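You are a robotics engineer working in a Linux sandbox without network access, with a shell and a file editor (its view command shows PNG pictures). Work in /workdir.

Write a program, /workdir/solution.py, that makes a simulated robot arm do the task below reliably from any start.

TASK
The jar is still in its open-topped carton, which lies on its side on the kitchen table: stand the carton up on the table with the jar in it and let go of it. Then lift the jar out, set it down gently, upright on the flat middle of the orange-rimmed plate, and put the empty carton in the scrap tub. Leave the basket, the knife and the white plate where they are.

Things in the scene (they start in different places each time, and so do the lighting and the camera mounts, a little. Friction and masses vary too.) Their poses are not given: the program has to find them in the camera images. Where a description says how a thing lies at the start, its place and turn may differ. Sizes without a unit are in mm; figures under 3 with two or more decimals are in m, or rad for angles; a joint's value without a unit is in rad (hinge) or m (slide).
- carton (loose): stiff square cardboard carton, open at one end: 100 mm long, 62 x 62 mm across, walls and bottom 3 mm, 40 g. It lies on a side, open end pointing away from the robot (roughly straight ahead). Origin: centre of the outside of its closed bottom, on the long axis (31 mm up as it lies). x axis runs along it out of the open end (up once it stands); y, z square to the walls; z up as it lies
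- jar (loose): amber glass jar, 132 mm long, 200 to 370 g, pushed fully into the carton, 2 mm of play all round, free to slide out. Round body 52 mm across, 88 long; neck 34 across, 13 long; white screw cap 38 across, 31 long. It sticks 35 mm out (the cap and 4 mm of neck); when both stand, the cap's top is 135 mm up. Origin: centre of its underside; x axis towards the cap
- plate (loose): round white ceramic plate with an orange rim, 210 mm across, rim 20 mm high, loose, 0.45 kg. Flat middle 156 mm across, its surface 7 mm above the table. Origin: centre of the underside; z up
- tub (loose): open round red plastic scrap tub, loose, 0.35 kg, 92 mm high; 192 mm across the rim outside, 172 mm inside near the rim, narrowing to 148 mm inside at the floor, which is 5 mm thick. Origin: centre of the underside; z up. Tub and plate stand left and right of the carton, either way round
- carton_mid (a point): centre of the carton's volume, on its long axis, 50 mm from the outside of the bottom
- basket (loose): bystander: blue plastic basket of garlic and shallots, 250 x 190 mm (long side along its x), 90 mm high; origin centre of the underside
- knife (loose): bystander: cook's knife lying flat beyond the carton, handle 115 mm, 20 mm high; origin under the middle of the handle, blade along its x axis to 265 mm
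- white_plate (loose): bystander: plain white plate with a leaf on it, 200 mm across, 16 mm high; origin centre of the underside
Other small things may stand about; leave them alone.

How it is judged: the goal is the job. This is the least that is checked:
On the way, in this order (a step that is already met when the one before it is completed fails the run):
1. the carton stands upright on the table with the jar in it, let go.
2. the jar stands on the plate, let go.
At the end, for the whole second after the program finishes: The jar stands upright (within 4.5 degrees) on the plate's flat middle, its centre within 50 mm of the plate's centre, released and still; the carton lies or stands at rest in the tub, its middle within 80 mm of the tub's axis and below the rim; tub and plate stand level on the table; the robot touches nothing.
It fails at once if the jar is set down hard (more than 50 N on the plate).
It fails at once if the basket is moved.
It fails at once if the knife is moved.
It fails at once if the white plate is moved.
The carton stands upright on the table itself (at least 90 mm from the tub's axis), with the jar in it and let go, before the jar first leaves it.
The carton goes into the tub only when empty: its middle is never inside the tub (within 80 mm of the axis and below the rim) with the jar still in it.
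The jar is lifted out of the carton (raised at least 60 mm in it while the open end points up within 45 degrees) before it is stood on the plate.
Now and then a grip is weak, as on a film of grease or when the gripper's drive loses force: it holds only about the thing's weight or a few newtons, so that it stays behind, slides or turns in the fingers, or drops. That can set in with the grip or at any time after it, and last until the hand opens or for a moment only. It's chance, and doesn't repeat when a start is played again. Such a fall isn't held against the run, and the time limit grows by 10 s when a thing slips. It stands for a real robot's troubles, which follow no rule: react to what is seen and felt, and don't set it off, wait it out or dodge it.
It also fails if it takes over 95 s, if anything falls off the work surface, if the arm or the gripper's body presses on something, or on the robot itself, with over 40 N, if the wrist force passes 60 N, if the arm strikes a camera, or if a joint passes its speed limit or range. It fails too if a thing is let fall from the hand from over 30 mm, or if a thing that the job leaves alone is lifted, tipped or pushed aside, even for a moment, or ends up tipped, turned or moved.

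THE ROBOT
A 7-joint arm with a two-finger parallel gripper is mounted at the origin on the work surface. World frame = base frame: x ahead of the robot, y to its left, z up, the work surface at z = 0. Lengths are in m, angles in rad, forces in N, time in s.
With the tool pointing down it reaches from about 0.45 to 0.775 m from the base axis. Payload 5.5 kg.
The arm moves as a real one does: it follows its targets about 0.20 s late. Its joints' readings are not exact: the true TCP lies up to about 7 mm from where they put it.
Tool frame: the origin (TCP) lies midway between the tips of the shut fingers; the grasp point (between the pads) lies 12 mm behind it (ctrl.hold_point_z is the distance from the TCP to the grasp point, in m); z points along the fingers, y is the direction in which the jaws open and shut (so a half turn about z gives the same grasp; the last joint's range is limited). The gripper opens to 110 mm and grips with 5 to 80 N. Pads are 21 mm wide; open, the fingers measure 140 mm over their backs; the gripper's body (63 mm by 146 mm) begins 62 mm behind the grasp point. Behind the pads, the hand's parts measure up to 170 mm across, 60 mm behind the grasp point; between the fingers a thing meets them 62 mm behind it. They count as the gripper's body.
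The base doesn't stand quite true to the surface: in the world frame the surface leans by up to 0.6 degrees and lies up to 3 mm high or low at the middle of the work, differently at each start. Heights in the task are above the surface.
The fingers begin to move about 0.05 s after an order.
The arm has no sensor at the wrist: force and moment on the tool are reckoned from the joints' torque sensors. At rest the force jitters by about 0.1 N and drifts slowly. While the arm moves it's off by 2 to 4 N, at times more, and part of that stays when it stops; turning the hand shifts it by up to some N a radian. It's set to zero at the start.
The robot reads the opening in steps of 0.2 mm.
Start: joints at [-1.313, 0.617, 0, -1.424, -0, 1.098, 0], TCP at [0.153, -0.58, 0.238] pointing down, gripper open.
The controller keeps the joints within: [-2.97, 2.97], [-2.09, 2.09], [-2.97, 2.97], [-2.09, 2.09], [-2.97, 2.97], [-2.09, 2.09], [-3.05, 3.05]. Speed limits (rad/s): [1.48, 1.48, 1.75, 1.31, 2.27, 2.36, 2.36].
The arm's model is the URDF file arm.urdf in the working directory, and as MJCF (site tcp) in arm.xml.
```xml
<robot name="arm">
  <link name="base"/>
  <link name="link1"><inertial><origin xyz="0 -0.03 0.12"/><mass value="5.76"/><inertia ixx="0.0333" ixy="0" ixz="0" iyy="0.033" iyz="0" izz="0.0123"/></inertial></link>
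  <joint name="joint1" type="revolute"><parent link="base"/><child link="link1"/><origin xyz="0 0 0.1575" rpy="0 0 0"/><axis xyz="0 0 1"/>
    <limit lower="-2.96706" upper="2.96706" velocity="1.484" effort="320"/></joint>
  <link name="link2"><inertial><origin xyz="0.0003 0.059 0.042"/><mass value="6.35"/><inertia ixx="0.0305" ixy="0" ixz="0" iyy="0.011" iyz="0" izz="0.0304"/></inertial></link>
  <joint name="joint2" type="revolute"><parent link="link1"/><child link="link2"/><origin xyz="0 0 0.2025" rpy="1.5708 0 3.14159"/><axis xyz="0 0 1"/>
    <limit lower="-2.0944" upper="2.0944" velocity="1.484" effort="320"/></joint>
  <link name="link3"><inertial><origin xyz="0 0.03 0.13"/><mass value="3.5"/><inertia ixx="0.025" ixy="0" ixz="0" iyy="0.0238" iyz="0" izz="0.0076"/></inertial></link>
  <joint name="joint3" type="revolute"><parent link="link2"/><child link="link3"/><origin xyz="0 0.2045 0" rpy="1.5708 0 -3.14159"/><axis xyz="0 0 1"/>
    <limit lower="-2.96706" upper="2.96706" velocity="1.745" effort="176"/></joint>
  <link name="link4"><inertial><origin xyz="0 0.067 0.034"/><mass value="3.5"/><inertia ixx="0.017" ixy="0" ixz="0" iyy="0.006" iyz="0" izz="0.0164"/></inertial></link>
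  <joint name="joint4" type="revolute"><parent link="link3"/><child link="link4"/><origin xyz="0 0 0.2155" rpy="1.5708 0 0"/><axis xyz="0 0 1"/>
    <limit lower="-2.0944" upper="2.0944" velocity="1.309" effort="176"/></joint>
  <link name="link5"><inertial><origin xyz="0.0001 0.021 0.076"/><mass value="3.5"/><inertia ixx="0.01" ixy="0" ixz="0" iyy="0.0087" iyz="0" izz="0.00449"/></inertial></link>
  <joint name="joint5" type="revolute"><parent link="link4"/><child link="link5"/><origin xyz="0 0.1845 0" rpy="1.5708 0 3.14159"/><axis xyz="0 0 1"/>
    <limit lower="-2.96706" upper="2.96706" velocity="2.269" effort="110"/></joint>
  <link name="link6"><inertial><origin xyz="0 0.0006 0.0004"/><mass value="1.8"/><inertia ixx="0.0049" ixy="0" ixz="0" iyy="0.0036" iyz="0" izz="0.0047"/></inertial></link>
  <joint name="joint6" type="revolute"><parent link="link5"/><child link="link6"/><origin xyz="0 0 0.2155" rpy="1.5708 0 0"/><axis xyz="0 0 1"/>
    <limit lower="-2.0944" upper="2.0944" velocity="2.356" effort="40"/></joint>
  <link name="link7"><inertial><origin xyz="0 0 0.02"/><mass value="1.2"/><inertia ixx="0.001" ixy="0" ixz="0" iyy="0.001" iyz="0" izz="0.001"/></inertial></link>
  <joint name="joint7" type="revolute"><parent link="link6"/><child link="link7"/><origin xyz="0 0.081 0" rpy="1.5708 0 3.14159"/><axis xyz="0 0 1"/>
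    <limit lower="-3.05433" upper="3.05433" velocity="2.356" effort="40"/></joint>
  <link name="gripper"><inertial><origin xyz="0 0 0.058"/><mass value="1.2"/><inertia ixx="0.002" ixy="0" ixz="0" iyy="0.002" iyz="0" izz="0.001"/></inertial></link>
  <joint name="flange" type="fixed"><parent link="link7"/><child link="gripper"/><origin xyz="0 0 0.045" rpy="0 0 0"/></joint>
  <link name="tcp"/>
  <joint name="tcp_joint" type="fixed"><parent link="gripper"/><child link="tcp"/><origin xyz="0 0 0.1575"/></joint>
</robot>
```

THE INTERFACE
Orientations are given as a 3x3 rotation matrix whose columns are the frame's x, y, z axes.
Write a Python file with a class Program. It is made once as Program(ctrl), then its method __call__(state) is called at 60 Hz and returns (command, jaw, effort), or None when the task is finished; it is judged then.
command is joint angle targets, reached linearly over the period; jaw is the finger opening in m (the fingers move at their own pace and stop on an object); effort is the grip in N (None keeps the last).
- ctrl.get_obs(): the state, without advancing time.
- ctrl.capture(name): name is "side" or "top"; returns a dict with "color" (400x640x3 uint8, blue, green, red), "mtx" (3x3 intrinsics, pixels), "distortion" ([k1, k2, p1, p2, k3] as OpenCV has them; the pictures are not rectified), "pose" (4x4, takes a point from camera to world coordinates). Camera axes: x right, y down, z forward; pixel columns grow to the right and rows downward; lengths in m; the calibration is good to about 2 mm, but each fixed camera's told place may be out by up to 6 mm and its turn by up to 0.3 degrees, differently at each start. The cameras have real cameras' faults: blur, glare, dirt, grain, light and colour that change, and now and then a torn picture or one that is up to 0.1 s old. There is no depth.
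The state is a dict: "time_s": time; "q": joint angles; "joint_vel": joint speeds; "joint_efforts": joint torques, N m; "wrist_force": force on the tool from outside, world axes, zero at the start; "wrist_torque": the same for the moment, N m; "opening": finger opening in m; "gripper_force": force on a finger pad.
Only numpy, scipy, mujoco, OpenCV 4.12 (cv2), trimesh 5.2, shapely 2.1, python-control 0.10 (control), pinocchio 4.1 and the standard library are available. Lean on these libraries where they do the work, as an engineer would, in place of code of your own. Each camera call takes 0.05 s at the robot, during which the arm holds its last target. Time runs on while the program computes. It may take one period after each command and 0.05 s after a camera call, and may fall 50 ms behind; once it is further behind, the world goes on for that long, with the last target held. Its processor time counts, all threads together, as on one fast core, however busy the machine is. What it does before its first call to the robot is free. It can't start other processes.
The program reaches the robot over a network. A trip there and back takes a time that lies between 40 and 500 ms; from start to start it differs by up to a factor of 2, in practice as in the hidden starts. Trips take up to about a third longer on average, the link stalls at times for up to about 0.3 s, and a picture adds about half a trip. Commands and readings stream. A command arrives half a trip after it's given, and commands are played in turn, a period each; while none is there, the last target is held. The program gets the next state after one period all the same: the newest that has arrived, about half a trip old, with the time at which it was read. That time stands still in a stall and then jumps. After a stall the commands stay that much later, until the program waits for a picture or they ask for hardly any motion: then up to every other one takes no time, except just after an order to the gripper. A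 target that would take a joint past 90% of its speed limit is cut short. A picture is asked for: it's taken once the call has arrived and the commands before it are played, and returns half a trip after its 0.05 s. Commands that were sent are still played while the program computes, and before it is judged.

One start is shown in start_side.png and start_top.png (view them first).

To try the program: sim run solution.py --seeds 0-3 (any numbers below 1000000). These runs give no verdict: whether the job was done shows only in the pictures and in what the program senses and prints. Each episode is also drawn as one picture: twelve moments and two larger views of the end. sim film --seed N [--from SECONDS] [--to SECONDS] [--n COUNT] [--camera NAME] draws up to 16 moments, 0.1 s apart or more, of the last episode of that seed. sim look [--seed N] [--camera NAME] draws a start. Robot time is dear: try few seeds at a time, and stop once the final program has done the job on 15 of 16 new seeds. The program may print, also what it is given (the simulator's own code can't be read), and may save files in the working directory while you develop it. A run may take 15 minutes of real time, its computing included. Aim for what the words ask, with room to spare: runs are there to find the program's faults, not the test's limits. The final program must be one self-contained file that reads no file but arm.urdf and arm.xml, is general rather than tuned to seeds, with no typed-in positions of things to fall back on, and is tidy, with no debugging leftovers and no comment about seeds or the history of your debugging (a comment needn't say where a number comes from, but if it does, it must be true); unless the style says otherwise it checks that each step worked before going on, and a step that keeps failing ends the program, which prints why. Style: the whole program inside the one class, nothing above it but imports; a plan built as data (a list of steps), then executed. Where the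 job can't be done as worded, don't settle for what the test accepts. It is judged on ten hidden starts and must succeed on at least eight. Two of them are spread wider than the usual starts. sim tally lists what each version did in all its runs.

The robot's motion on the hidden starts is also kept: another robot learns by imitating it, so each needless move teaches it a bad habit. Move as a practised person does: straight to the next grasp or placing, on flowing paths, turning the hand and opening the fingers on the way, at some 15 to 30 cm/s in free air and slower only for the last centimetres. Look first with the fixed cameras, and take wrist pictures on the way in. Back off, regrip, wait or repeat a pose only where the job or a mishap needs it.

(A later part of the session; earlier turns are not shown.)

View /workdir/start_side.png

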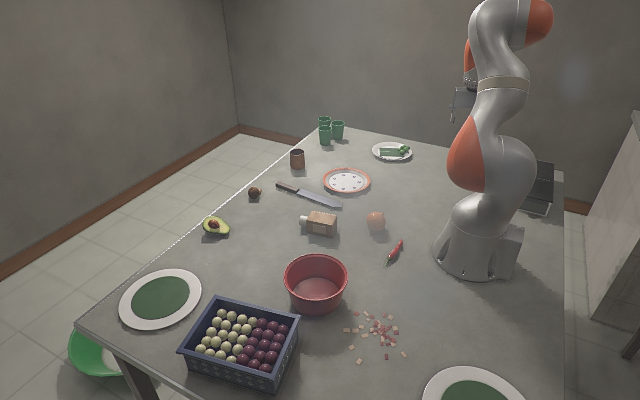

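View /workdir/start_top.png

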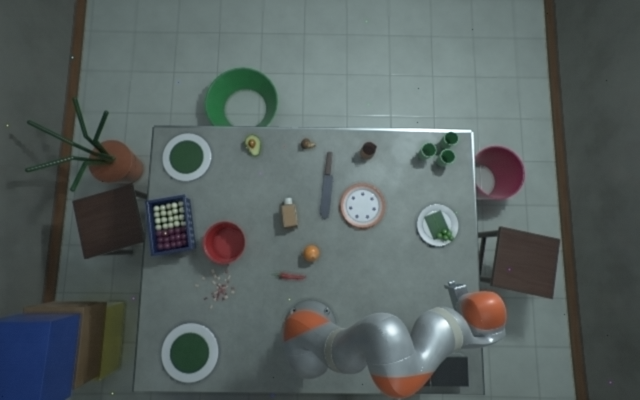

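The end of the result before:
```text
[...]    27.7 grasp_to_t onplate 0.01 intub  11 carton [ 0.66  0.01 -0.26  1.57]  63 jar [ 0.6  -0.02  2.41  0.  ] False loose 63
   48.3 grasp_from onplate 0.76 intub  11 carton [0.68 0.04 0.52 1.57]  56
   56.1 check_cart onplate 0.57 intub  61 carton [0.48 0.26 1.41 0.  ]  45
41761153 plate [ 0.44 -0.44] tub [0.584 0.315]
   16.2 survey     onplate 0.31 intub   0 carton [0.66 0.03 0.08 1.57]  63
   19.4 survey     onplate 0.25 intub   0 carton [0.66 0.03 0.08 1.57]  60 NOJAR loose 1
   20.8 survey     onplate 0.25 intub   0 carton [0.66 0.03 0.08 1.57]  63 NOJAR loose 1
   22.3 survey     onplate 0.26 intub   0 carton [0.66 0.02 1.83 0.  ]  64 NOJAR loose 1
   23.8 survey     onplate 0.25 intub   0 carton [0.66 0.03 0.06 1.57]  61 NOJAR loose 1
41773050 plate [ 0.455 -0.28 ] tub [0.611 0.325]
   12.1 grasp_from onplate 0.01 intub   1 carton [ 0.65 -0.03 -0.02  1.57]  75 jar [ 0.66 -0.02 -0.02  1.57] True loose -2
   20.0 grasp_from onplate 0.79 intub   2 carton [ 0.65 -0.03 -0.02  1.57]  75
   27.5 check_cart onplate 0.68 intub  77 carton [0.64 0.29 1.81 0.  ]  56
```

```bash
cd /workdir && cat > dev/g.py <<'E'
from off import *
rows=[]
for id,k in (('41761153',7),('41761153',3),('26521013',-2),('35402798',-2)):
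    log,pics=pickle.load(open(glob.glob('data/run_*%s.pkl'%id)[0],'rb'))
    o={n:d for n,d,_,_ in pics[:2]};p=mk(o);p.q=Q0;p._find_at_start()
    o.update({n:d for n,d,_,_ in pics[k:][:2]});p.q=pics[k][3];p._look();r=[]
    for v in p.views:
        u=p._project(v,np.r_[p.plate,.04]).astype(int);c=lambda a:cv2.resize(a[u[1]-30:u[1]+30,u[0]-30:u[0]+30],(240,240),interpolation=0)
        d=v.tones-p.background[v.name].tones;g=lambda a:cv2.cvtColor((a*255).clip(0,255).astype('u1'),8)
        r+=[c(o[v.name]['color']),c(g(-d[...,0]*2)),c(g((d[...,1]+d[...,2])*5)),c(g(v.evidence[...,1]))]
        print(id,v.name,p._agreement(p.shapes['jar'][:1],np.r_[p.plate,0,p.UP],[v]),(d[...,1]+d[...,2])[u[1]-6:u[1]+6,u[0]-4:u[0]+4].max())
    rows.append(np.hstack(r))
cv2.imwrite('/tmp/a.png',np.vstack(rows))
E
python dev/g.py
```

View /tmp/a.png

```text
41761153 top 0.17111865037108992 0.038254835
41761153 side 0.30988370224097916 0.09586069
41761153 top 0.5 0.03340403
41761153 side 0.3011189750717903 0.09589433
26521013 top 0.15324335866353092 0.095618695
26521013 side 0.6688560694822242 0.25764564
35402798 top 0.17943606968260814 0.074813694
35402798 side 0.6876537250602592 0.17996259
```

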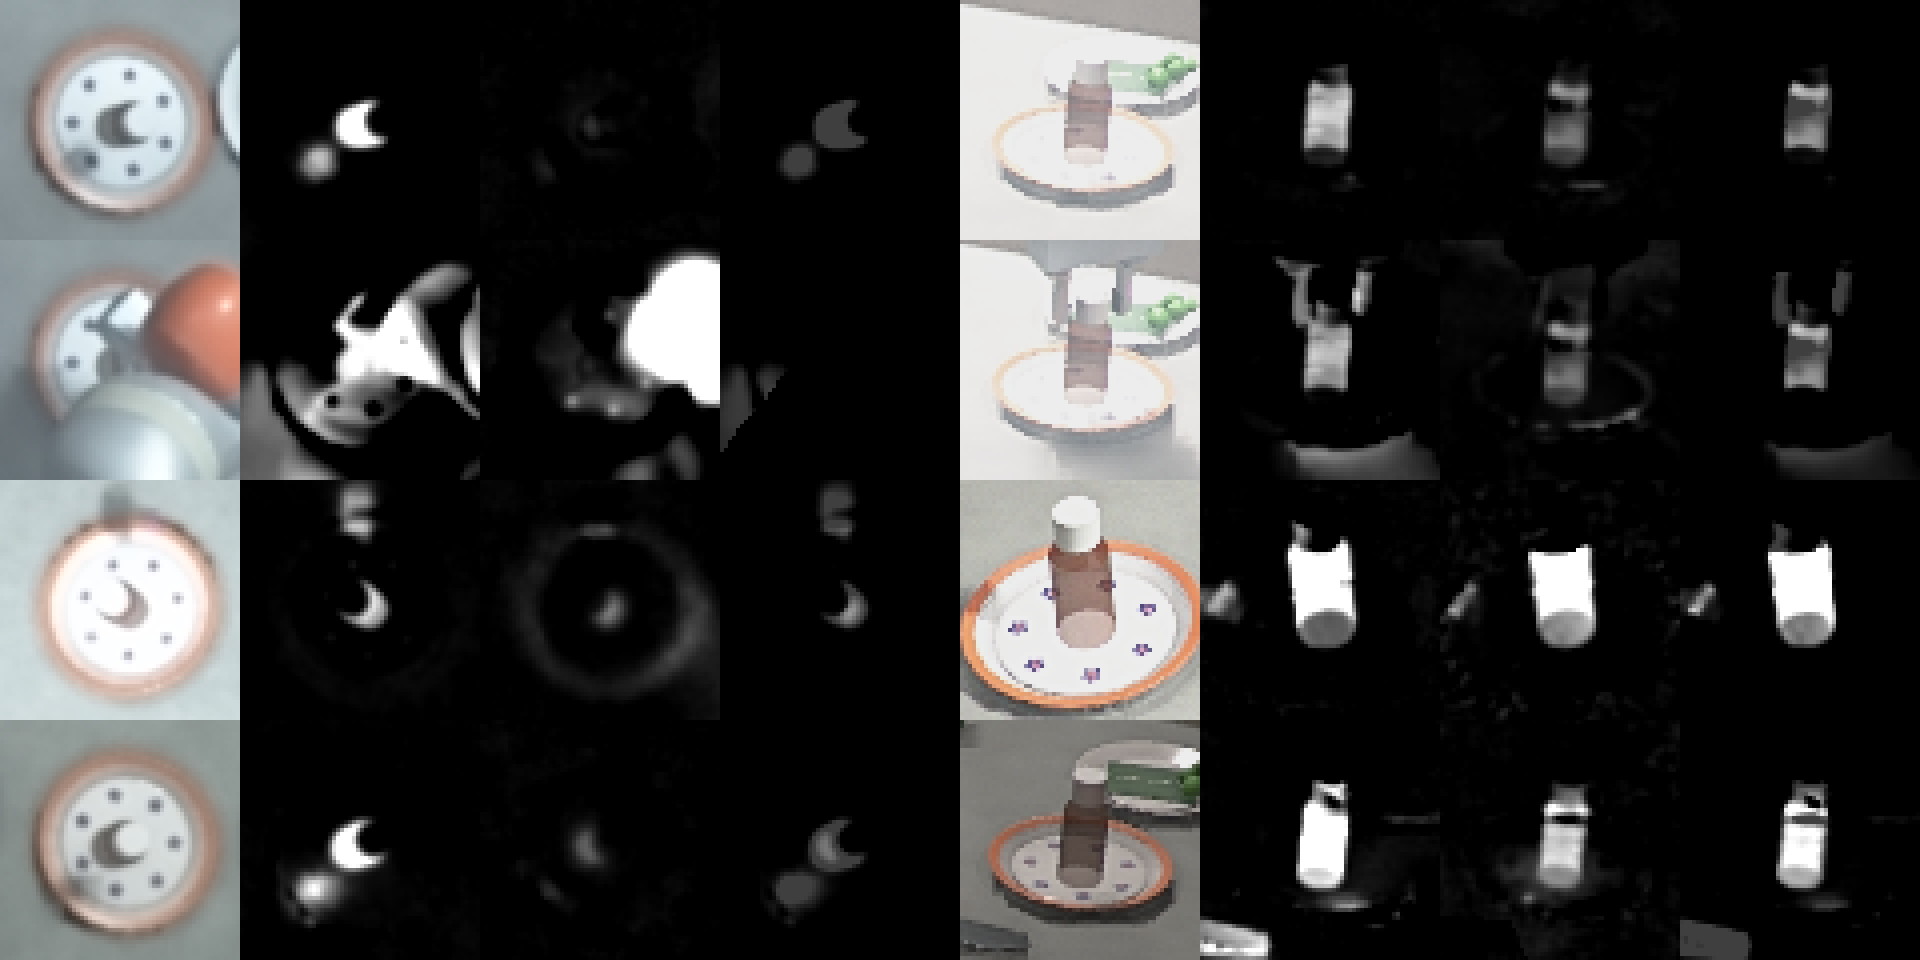

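```bash
cd /workdir && python - <<'E'
import sys;sys.path.insert(0,'dev')
from ed import R
R('''    def _jar_in_place(self):
        nearby = (self.place["jar"] + [dx, dy, 0, 0] for dx, dy in product((-0.012, 0, 0.012), repeat=2))
        return max(self._agreement(self.shapes["jar"][:1], place) for place in nearby) > 0.33
''','''    def _jar_in_place(self):
        """Whether the jar's outline holds more glass than those on either side: glare pales it, but not away."""
        def glass(dx, dy):
            return self._overlap(self.shapes["jar"][:1], self.place["jar"] + [dx, dy, 0, 0])[0]

        beside = min(max(glass(*offset), glass(*-offset)) for offset in 0.065 * np.eye(2))
        return max(glass(*offset) for offset in product((-0.012, 0, 0.012), repeat=2)) > beside + self.LEAST_SCORE / 3
''')
E
cat > dev/g2.py <<'E'
from off import *
from itertools import product
res=[]
for f in sorted(glob.glob('data/run_*.pkl')):
    log,pics=pickle.load(open(f,'rb'))
    if len(pics)<3: continue
    o={n:d for n,d,_,_ in pics[:2]};p=mk(o);p.q=Q0;p._find_at_start()
    for k in range(2,len(pics)-1):
        if pics[k][0]!='top' or pics[k+1][0]!='side': continue
        o.update({n:d for n,d,_,_ in pics[k:k+2]});p.q=pics[k][3];p._look();J=np.r_[p.plate,0,p.UP];b=p.shapes['jar'][:1]
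        g=lambda x,y:p._overlap(b,J+[x,y,0,0])[0]
        N=list(product((-.012,0,.012),repeat=2))
        res.append((max(p._agreement(b,J+[x,y,0,0]) for x,y in N),1e4*(max(g(*n) for n in N)-min(max(g(*n),g(*-n)) for n in .065*np.eye(2))),f[-12:-4],k))
res.sort(key=lambda r:r[1])
neg=[r for r in res if r[0]<.2];pos=[r for r in res if r[0]>=.2]
print(len(neg),[(round(a,2),round(b,1),c,d) for a,b,c,d in neg[-6:]]);print(len(pos),[(round(a,2),round(b,1),c,d) for a,b,c,d in pos[:22]])
E
python dev/g2.py | sed 's/np.float64//g'
cat > dev/over.py <<'E'
from off import *
import shapely,os
src=[dict(pickle.load(open(f,'rb'))[:2]) for f in sorted(glob.glob('data/cap_*.pkl'))]
src+=[{n:d for n,d,_,_ in pickle.load(open(f,'rb'))[1][:2]} for f in sorted(glob.glob('data/run_*.pkl'),key=os.path.getmtime)[-2:]]
for i,o in enumerate(src):
    p=mk(o);t=time.process_time();p(dict(q=Q0,time_s=0,wrist_force=[0,0,0],opening=.11));t=time.process_time()-t
    L=[l[0] for l in p.turn_legs];low=1;g=p.GRIPS['packed carton'];ss=p._sidestep('carton',g)
    for a,b in zip(L,L[1:]):
        for ps in p._between(a,b,20):
            th=ps[4]-(L[0][4]-.12);P=(p.shapes['carton'][0][1]-[.072,0,.011])@p._rotation(ps[3],th).T+ps[:3]
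            for z in np.arange(0,.05,.002):
                q=P[P[:,2]<z]
                if len(q)>1 and shapely.MultiPoint(q[:,:2]).convex_hull.distance(p.knife)<.005: low=min(low,z);break
    print(i,'%.2f'%t,(ss*1e3).round(),'low over knife',low,'spot-knife %.0f'%(1e3*p.knife.distance(shapely.Point(L[-1][:2]+.011*p._unit(L[-1][3])))),L[-1][:2])
E
python dev/over.py
```

```text
137 [((0.04), (2.6), '50898789', 2), ((0.06), (3.0), '18150815', 7), ((0.09), (3.1), '16756923', 2), ((0.1), (3.2), '16756923', 4), ((0.1), (3.2), '18150815', 2), ((0.1), (3.2), '18150815', 4)]
79 [((0.25), (1.5), '17896396', 12), ((0.31), (16.3), '41761153', 5), ((0.31), (16.4), '41761153', 3), ((0.25), (21.4), '41761153', 13), ((0.25), (21.4), '41761153', 9), ((0.25), (21.6), '41761153', 7), ((0.26), (21.8), '41761153', 11), ((0.54), (22.6), '17896396', 25), ((0.59), (23.1), '17896396', 21), ((0.71), (24.4), '17896396', 19), ((0.6), (24.7), '17896396', 23), ((0.61), (27.9), '92416804', 14), ((0.56), (28.2), '26521013', 3), ((0.62), (28.3), '17905647', 12), ((0.59), (29.0), '69781804', 4), ((0.71), (29.3), '99644130', 3), ((0.68), (29.8), '29570200', 12), ((0.62), (30.2), '69781804', 6), ((0.65), (32.0), '99828090', 3), ((0.53), (32.0), '17905647', 14), ((0.64), (32.2), '17896396', 9), ((0.64), (32.2), '17896396', 7)]
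0 0.31 [-0.  0.] low over knife 1 spot-knife 144 [0.644 0.064]
1 0.28 [ 0. -0.] low over knife 1 spot-knife 81 [ 0.639 -0.118]
2 0.29 [-0.  0.] low over knife 1 spot-knife 144 [0.649 0.044]
3 0.30 [0. 0.] low over knife 1 spot-knife 158 [ 0.634 -0.133]
4 0.29 [0. 0.] low over knife 1 spot-knife 221 [0.62  0.197]
5 0.29 [-0. -0.] low over knife 1 spot-knife 102 [ 0.644 -0.079]
6 0.28 [-0.  0.] low over knife 1 spot-knife 300 [0.62  0.197]
7 0.27 [1. 1.] low over knife 1 spot-knife 69 [ 0.644 -0.064]
8 0.29 [-0.  0.] low over knife 1 spot-knife 243 [0.639 0.103]
9 0.27 [ 1. 10.] low over knife 1 spot-knife 81 [ 0.639 -0.108]
10 0.30 [ 0. 16.] low over knife 1 spot-knife 102 [0.639 0.103]
11 0.29 [0. 0.] low over knife 1 spot-knife 95 [0.649 0.03 ]
12 0.30 [0. 0.] low over knife 1 spot-knife 223 [0.634 0.133]
13 0.49 [-0.  0.] low over knife 1 spot-knife 197 [0.644 0.084]
14 0.33 [0. 0.] low over knife 1 spot-knife 67 [ 0.649 -0.054]
15 0.31 [-1.  8.] low over knife 1 spot-knife 145 [0.694 0.015]
16 0.30 [0. 0.] low over knife 1 spot-knife 123 [ 0.664 -0.005]
17 0.31 [0. 0.] low over knife 1 spot-knife 129 [ 0.649 -0.015]
18 0.30 [0. 0.] low over knife 1 spot-knife 129 [ 0.649 -0.015]
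19 0.26 [-0.  0.] low over knife 1 spot-knife 73 [ 0.649 -0.034]
20 0.27 [0. 0.] low over knife 1 spot-knife 79 [ 0.649 -0.01 ]
21 0.29 [-0.  0.] low over knife 1 spot-knife 105 [0.649 0.005]
22 0.29 [ 4. 14.] low over knife 1 spot-knife 100 [0.649 0.005]
23 0.30 [-2.  8.] low over knife 1 spot-knife 71 [ 0.649 -0.03 ]
24 0.28 [-0.  0.] low over knife 1 spot-knife 71 [ 0.649 -0.044]
25 0.27 [-0. -0.] low over knife 1 spot-knife 88 [ 0.639 -0.103]
26 0.30 [-0.  0.] low over knife 1 spot-knife 118 [ 0.649 -0.034]
27 0.31 [0. 0.] low over knife 1 spot-knife 247 [0.629 0.152]
28 0.29 [-0. -0.] low over knife 1 spot-knife 94 [ 0.634 -0.133]
29 0.28 [-0.  0.] low over knife 1 spot-knife 160 [0.644 0.079]
30 0.37 [-0.  0.] low over knife 1 spot-knife 101 [0.649 0.015]
31 0.26 [ 8. 16.] low over knife 1 spot-knife 121 [0.644 0.064]
32 0.28 [0. 0.] low over knife 1 spot-knife 215 [0.629 0.157]
33 0.29 [-0.  0.] low over knife 1 spot-knife 72 [ 0.644 -0.074]
34 0.30 [-0.  0.] low over knife 1 spot-knife 78 [ 0.649 -0.049]
35 0.28 [-0.  0.] low over knife 1 spot-knife 71 [0.649 0.02 ]
36 0.32 [0. 0.] low over knife 1 spot-knife 151 [0.649 0.02 ]
37 0.34 [-0.  0.] low over knife 1 spot-knife 70 [ 0.674 -0.02 ]
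38 0.35 [0. 0.] low over knife 1 spot-knife 143 [ 0.634 -0.133]
39 0.34 [-0.  0.] low over knife 1 spot-knife 97 [0.649 0.025]
40 0.30 [ 4. 14.] low over knife 1 spot-knife 109 [ 0.649 -0.02 ]
```

```bash
cd /workdir && python - <<'E'
import sys;sys.path.insert(0,'dev')
from ed import R
R("beside + self.LEAST_SCORE / 3","beside + self.LEAST_SCORE / 2")
R("0.024 - footprint","0.03 - footprint")
R("""Whether the jar's outline holds more glass than those on either side: glare pales it, but not away.""","""Whether more glass shows in the jar's outline than to either side of it, which holds under glare too.""")
E
awk 'length>120' solution.py; cat solution.py dev/logger.py > dev/logged.py; sim run dev/logged.py --seeds 100,102,22; sim tally | tail -2
```

```text
seed 100: ran (23.17 s, 0.23 s of it while the program computed)
  peaks (forces smoothed over 0.04 s; joint_speed as a share of its limit): {'wrist_N': 18.34, 'joint_speed': 0.69}
  printed:
    log 18070778678
     upright z 78.7 table 4.7 shift [1.1 5.8] views 1 [ 0.655 -0.02  -0.03   1.571]
     landed jar dz -1.5
     jar agreement 0.78
     landed carton dz -6.6
     jar agreement 0.67
     tub score 44.7
    Done: the jar stands on the plate and the carton is in the tub.
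      0.0:survey 0.0:grasp_to_turn 4.2:turn_upright 7.1:leave_standing 7.4:grasp_from_above 9.1:carry_to 13.4:release 13.6:check_jar_on_plate 13.6:grasp_from_above 16.6:carry_to 20.2:release 20.4:withdraw 21.4:check_carton_in_tub
seed 102: ran (26.17 s, 0.2 s of it while the program computed)
  peaks (forces smoothed over 0.04 s; joint_speed as a share of its limit): {'wrist_N': 24.44, 'joint_speed': 0.69}
  printed:
    log 18070767822
     upright z 76.4 table 0.3 shift [-5.1 -7.2] views 1 [0.66  0.025 0.038 1.571]
     landed jar dz -4.6
     jar agreement 0.30
     landed carton dz 0.6
     jar agreement 0.26
     tub score 24.7
    Done: the jar stands on the plate and the carton is in the tub.
      0.0:survey 0.0:grasp_to_turn 4.8:turn_upright 8.1:leave_standing 8.6:grasp_from_above 10.3:carry_to 15.9:release 16.2:check_jar_on_plate 16.2:grasp_from_above 20.1:carry_to 23.3:release 23.6:withdraw 24.5:check_carton_in_tub
seed 22: ran (25.46 s, 0.3 s of it while the program computed)
  peaks (forces smoothed over 0.04 s; joint_speed as a share of its limit): {'wrist_N': 20.23, 'joint_speed': 0.69}
  printed:
    log 18070881826
     upright z 74.7 table 2.7 shift [-1.7  0.1] views 1 [0.657 0.005 0.008 1.571]
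     landed jar dz -1.8
     jar agreement 0.59
     landed carton dz 1.2
     jar agreement 0.51
     tub score 35.6
    Done: the jar stands on the plate and the carton is in the tub.
      0.0:survey 0.0:grasp_to_turn 4.5:turn_upright 7.9:leave_standing 8.4:grasp_from_above 10.2:carry_to 14.9:release 15.1:check_jar_on_plate 15.1:grasp_from_above 18.5:carry_to 22.4:release 22.7:withdraw 23.6:check_carton_in_tub
seed 22 drawn, picture: /workdir/pics/film_121_22.png
seed 100 drawn, picture: /workdir/pics/film_121_100.png
seed 102 drawn, picture: /workdir/pics/film_121_102.png
3 run
version 18, dev/logged.py: 3 runs, on seeds 22,100,102; peak wrist force 24 N, highest fall 0 mm, largest shift of a thing to be left alone 0 mm
The program as it stands hasn't run.
```

```bash
cd /workdir && sim run solution.py --seeds 104-107; sim tally | tail -1
```

```text
seed 104: ran (29.06 s, 0.24 s of it while the program computed)
  peaks (forces smoothed over 0.04 s; joint_speed as a share of its limit): {'wrist_N': 25.38, 'joint_speed': 0.7}
  printed:
    15.0 s, put the jar on the plate: the carton is not seen
    Done: the jar stands on the plate and the carton is in the tub.
seed 105: ran (25.09 s, 0.23 s of it while the program computed)
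  peaks (forces smoothed over 0.04 s; joint_speed as a share of its limit): {'wrist_N': 20.01, 'joint_speed': 0.7}
  printed:
    Done: the jar stands on the plate and the carton is in the tub.
seed 106: ran (26.21 s, 0.25 s of it while the program computed)
  peaks (forces smoothed over 0.04 s; joint_speed as a share of its limit): {'wrist_N': 19.4, 'joint_speed': 0.7}
  printed:
    Done: the jar stands on the plate and the carton is in the tub.
seed 107: ran (25.38 s, 0.24 s of it while the program computed)
  peaks (forces smoothed over 0.04 s; joint_speed as a share of its limit): {'wrist_N': 22.01, 'joint_speed': 0.7}
  printed:
    Done: the jar stands on the plate and the carton is in the tub.
seed 104 drawn, picture: /workdir/pics/film_125_104.png
seed 105 drawn, picture: /workdir/pics/film_125_105.png
seed 106 drawn, picture: /workdir/pics/film_125_106.png
seed 107 drawn, picture: /workdir/pics/film_125_107.png
4 run
version 19, solution.py as it stands: 4 runs, on seeds 104-107; peak wrist force 25 N, highest fall 0 mm, largest shift of a thing to be left alone 152 mm
```

View /workdir/pics/film_125_104.png

View /workdir/pics/film_125_105.png

View /workdir/pics/film_125_106.png

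View /workdir/pics/film_125_107.png

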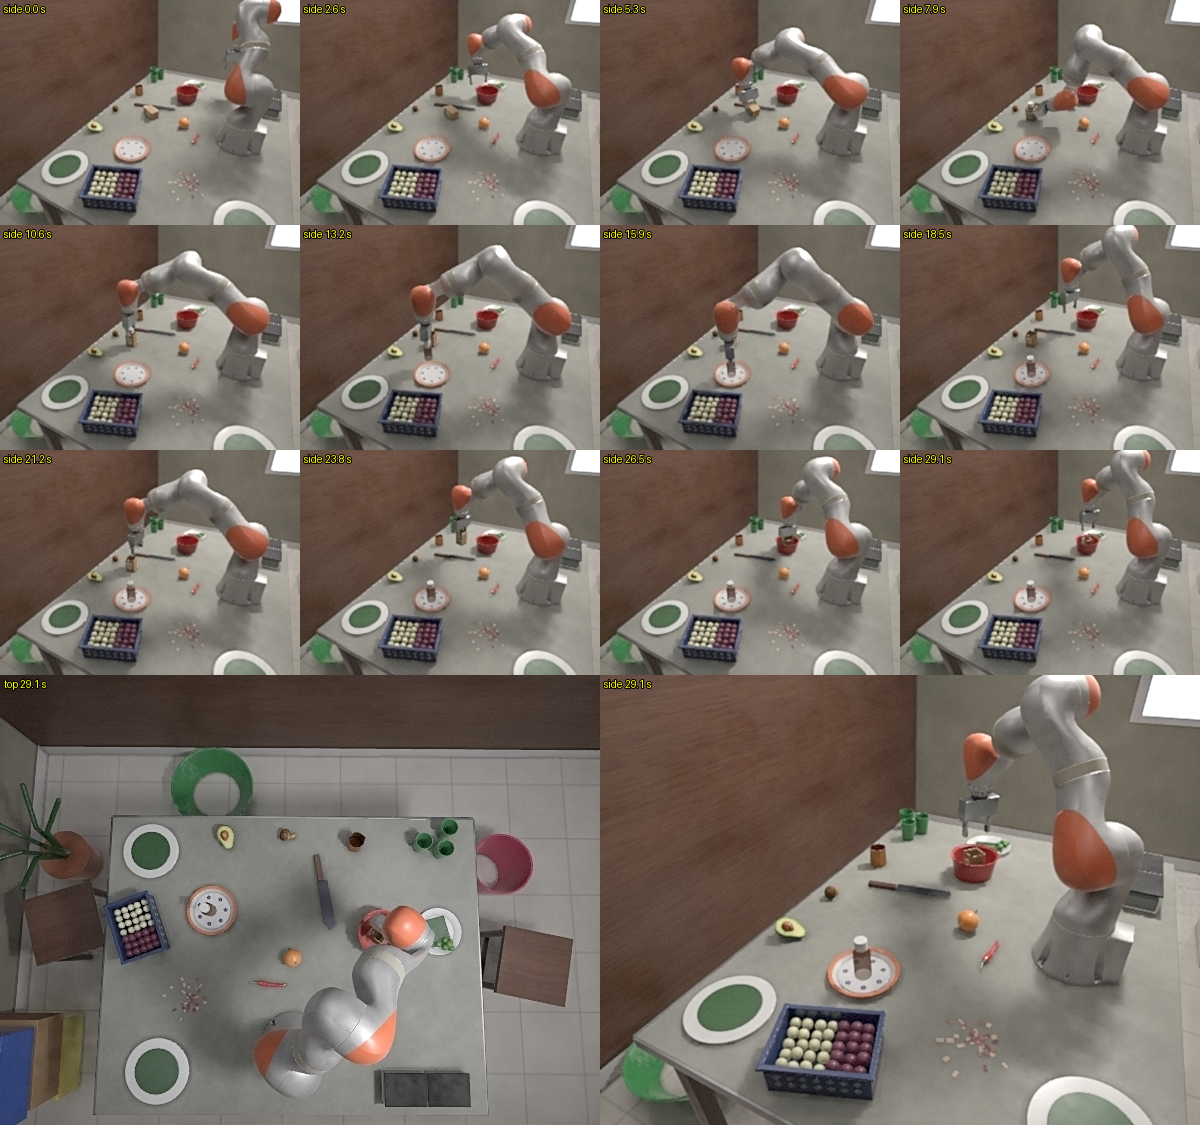

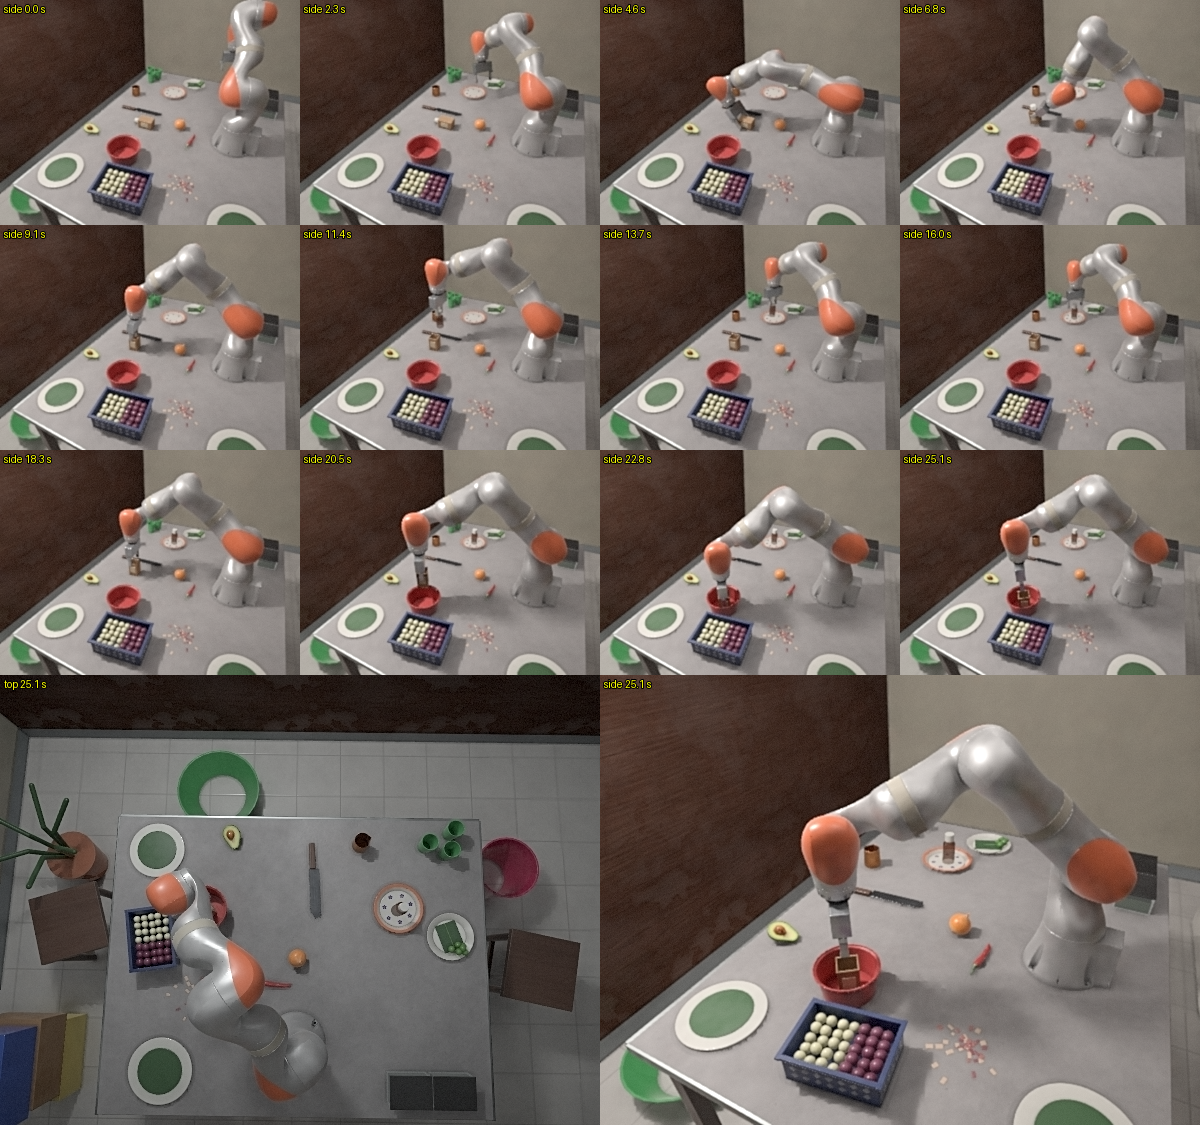

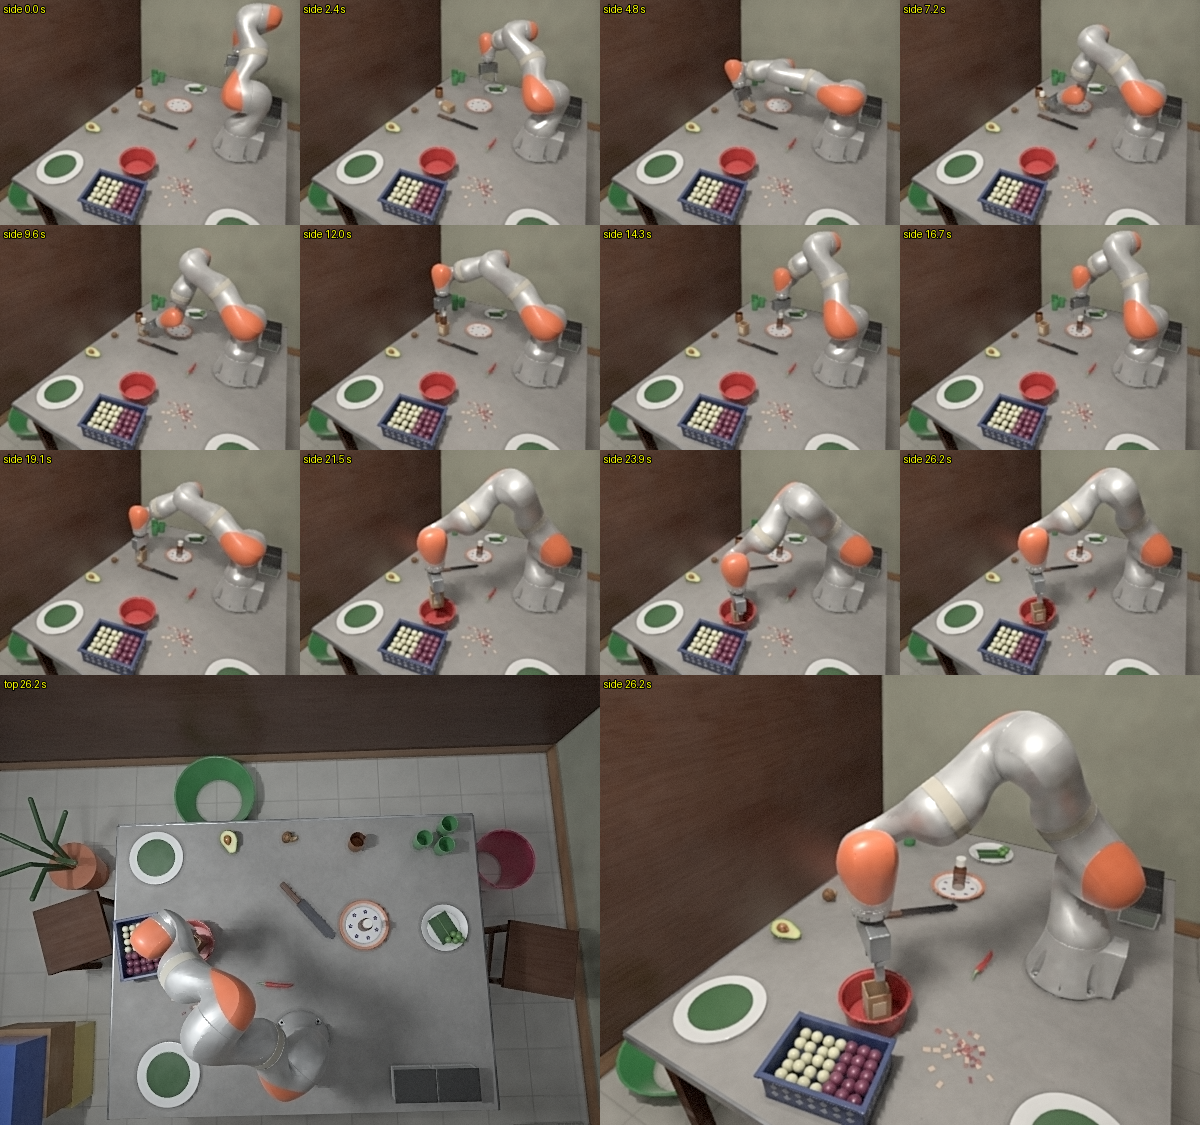

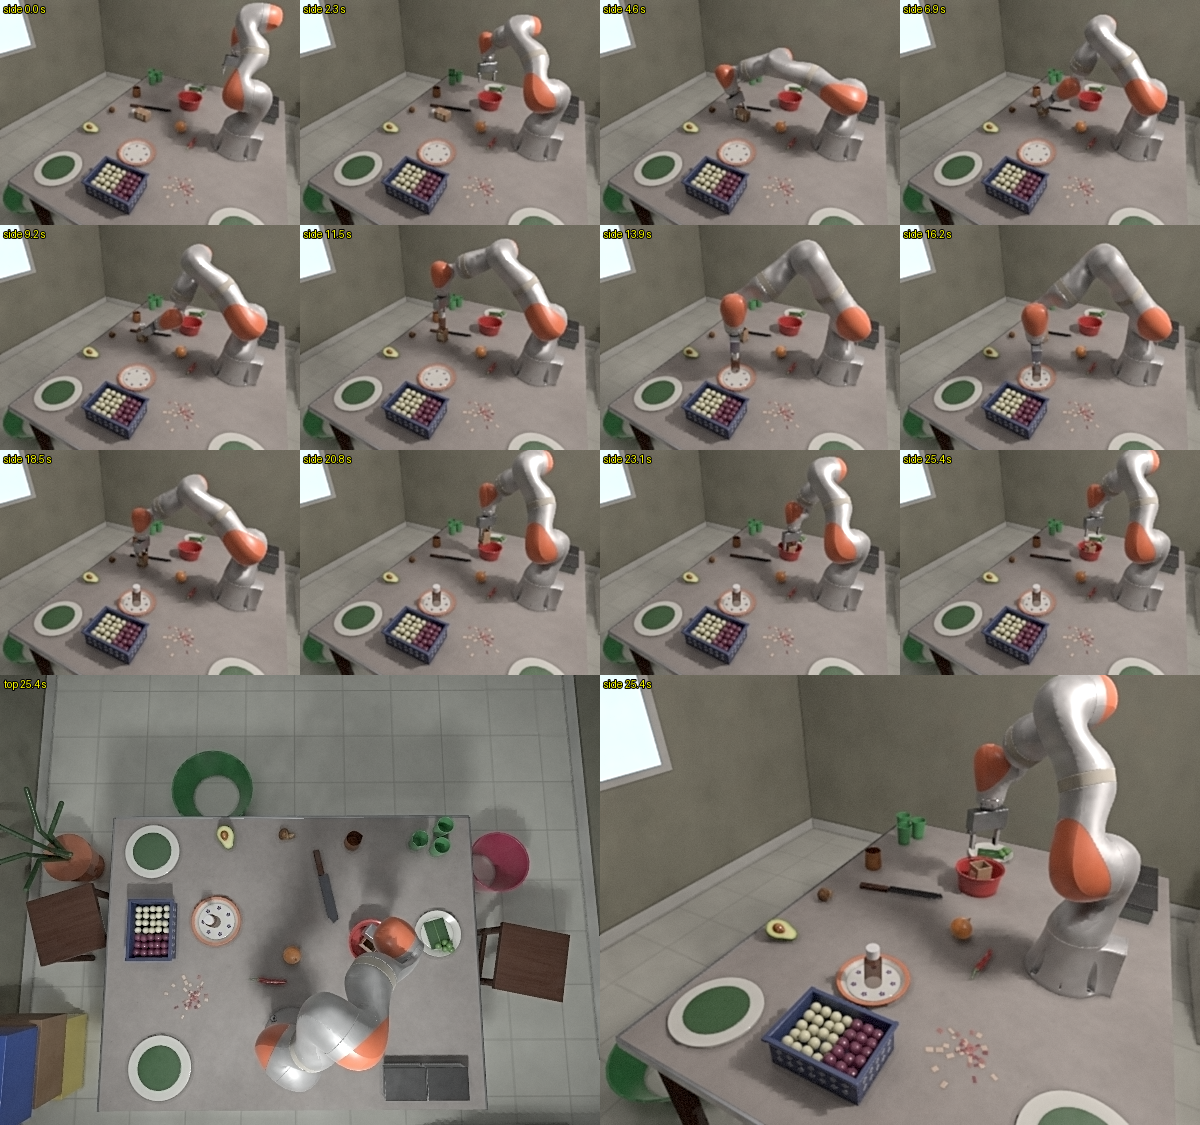

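```bash
cd /workdir && python dev/zoom.py 106 side 220,130,420,280 19.4 19.8 20.2
```

View /tmp/a.png

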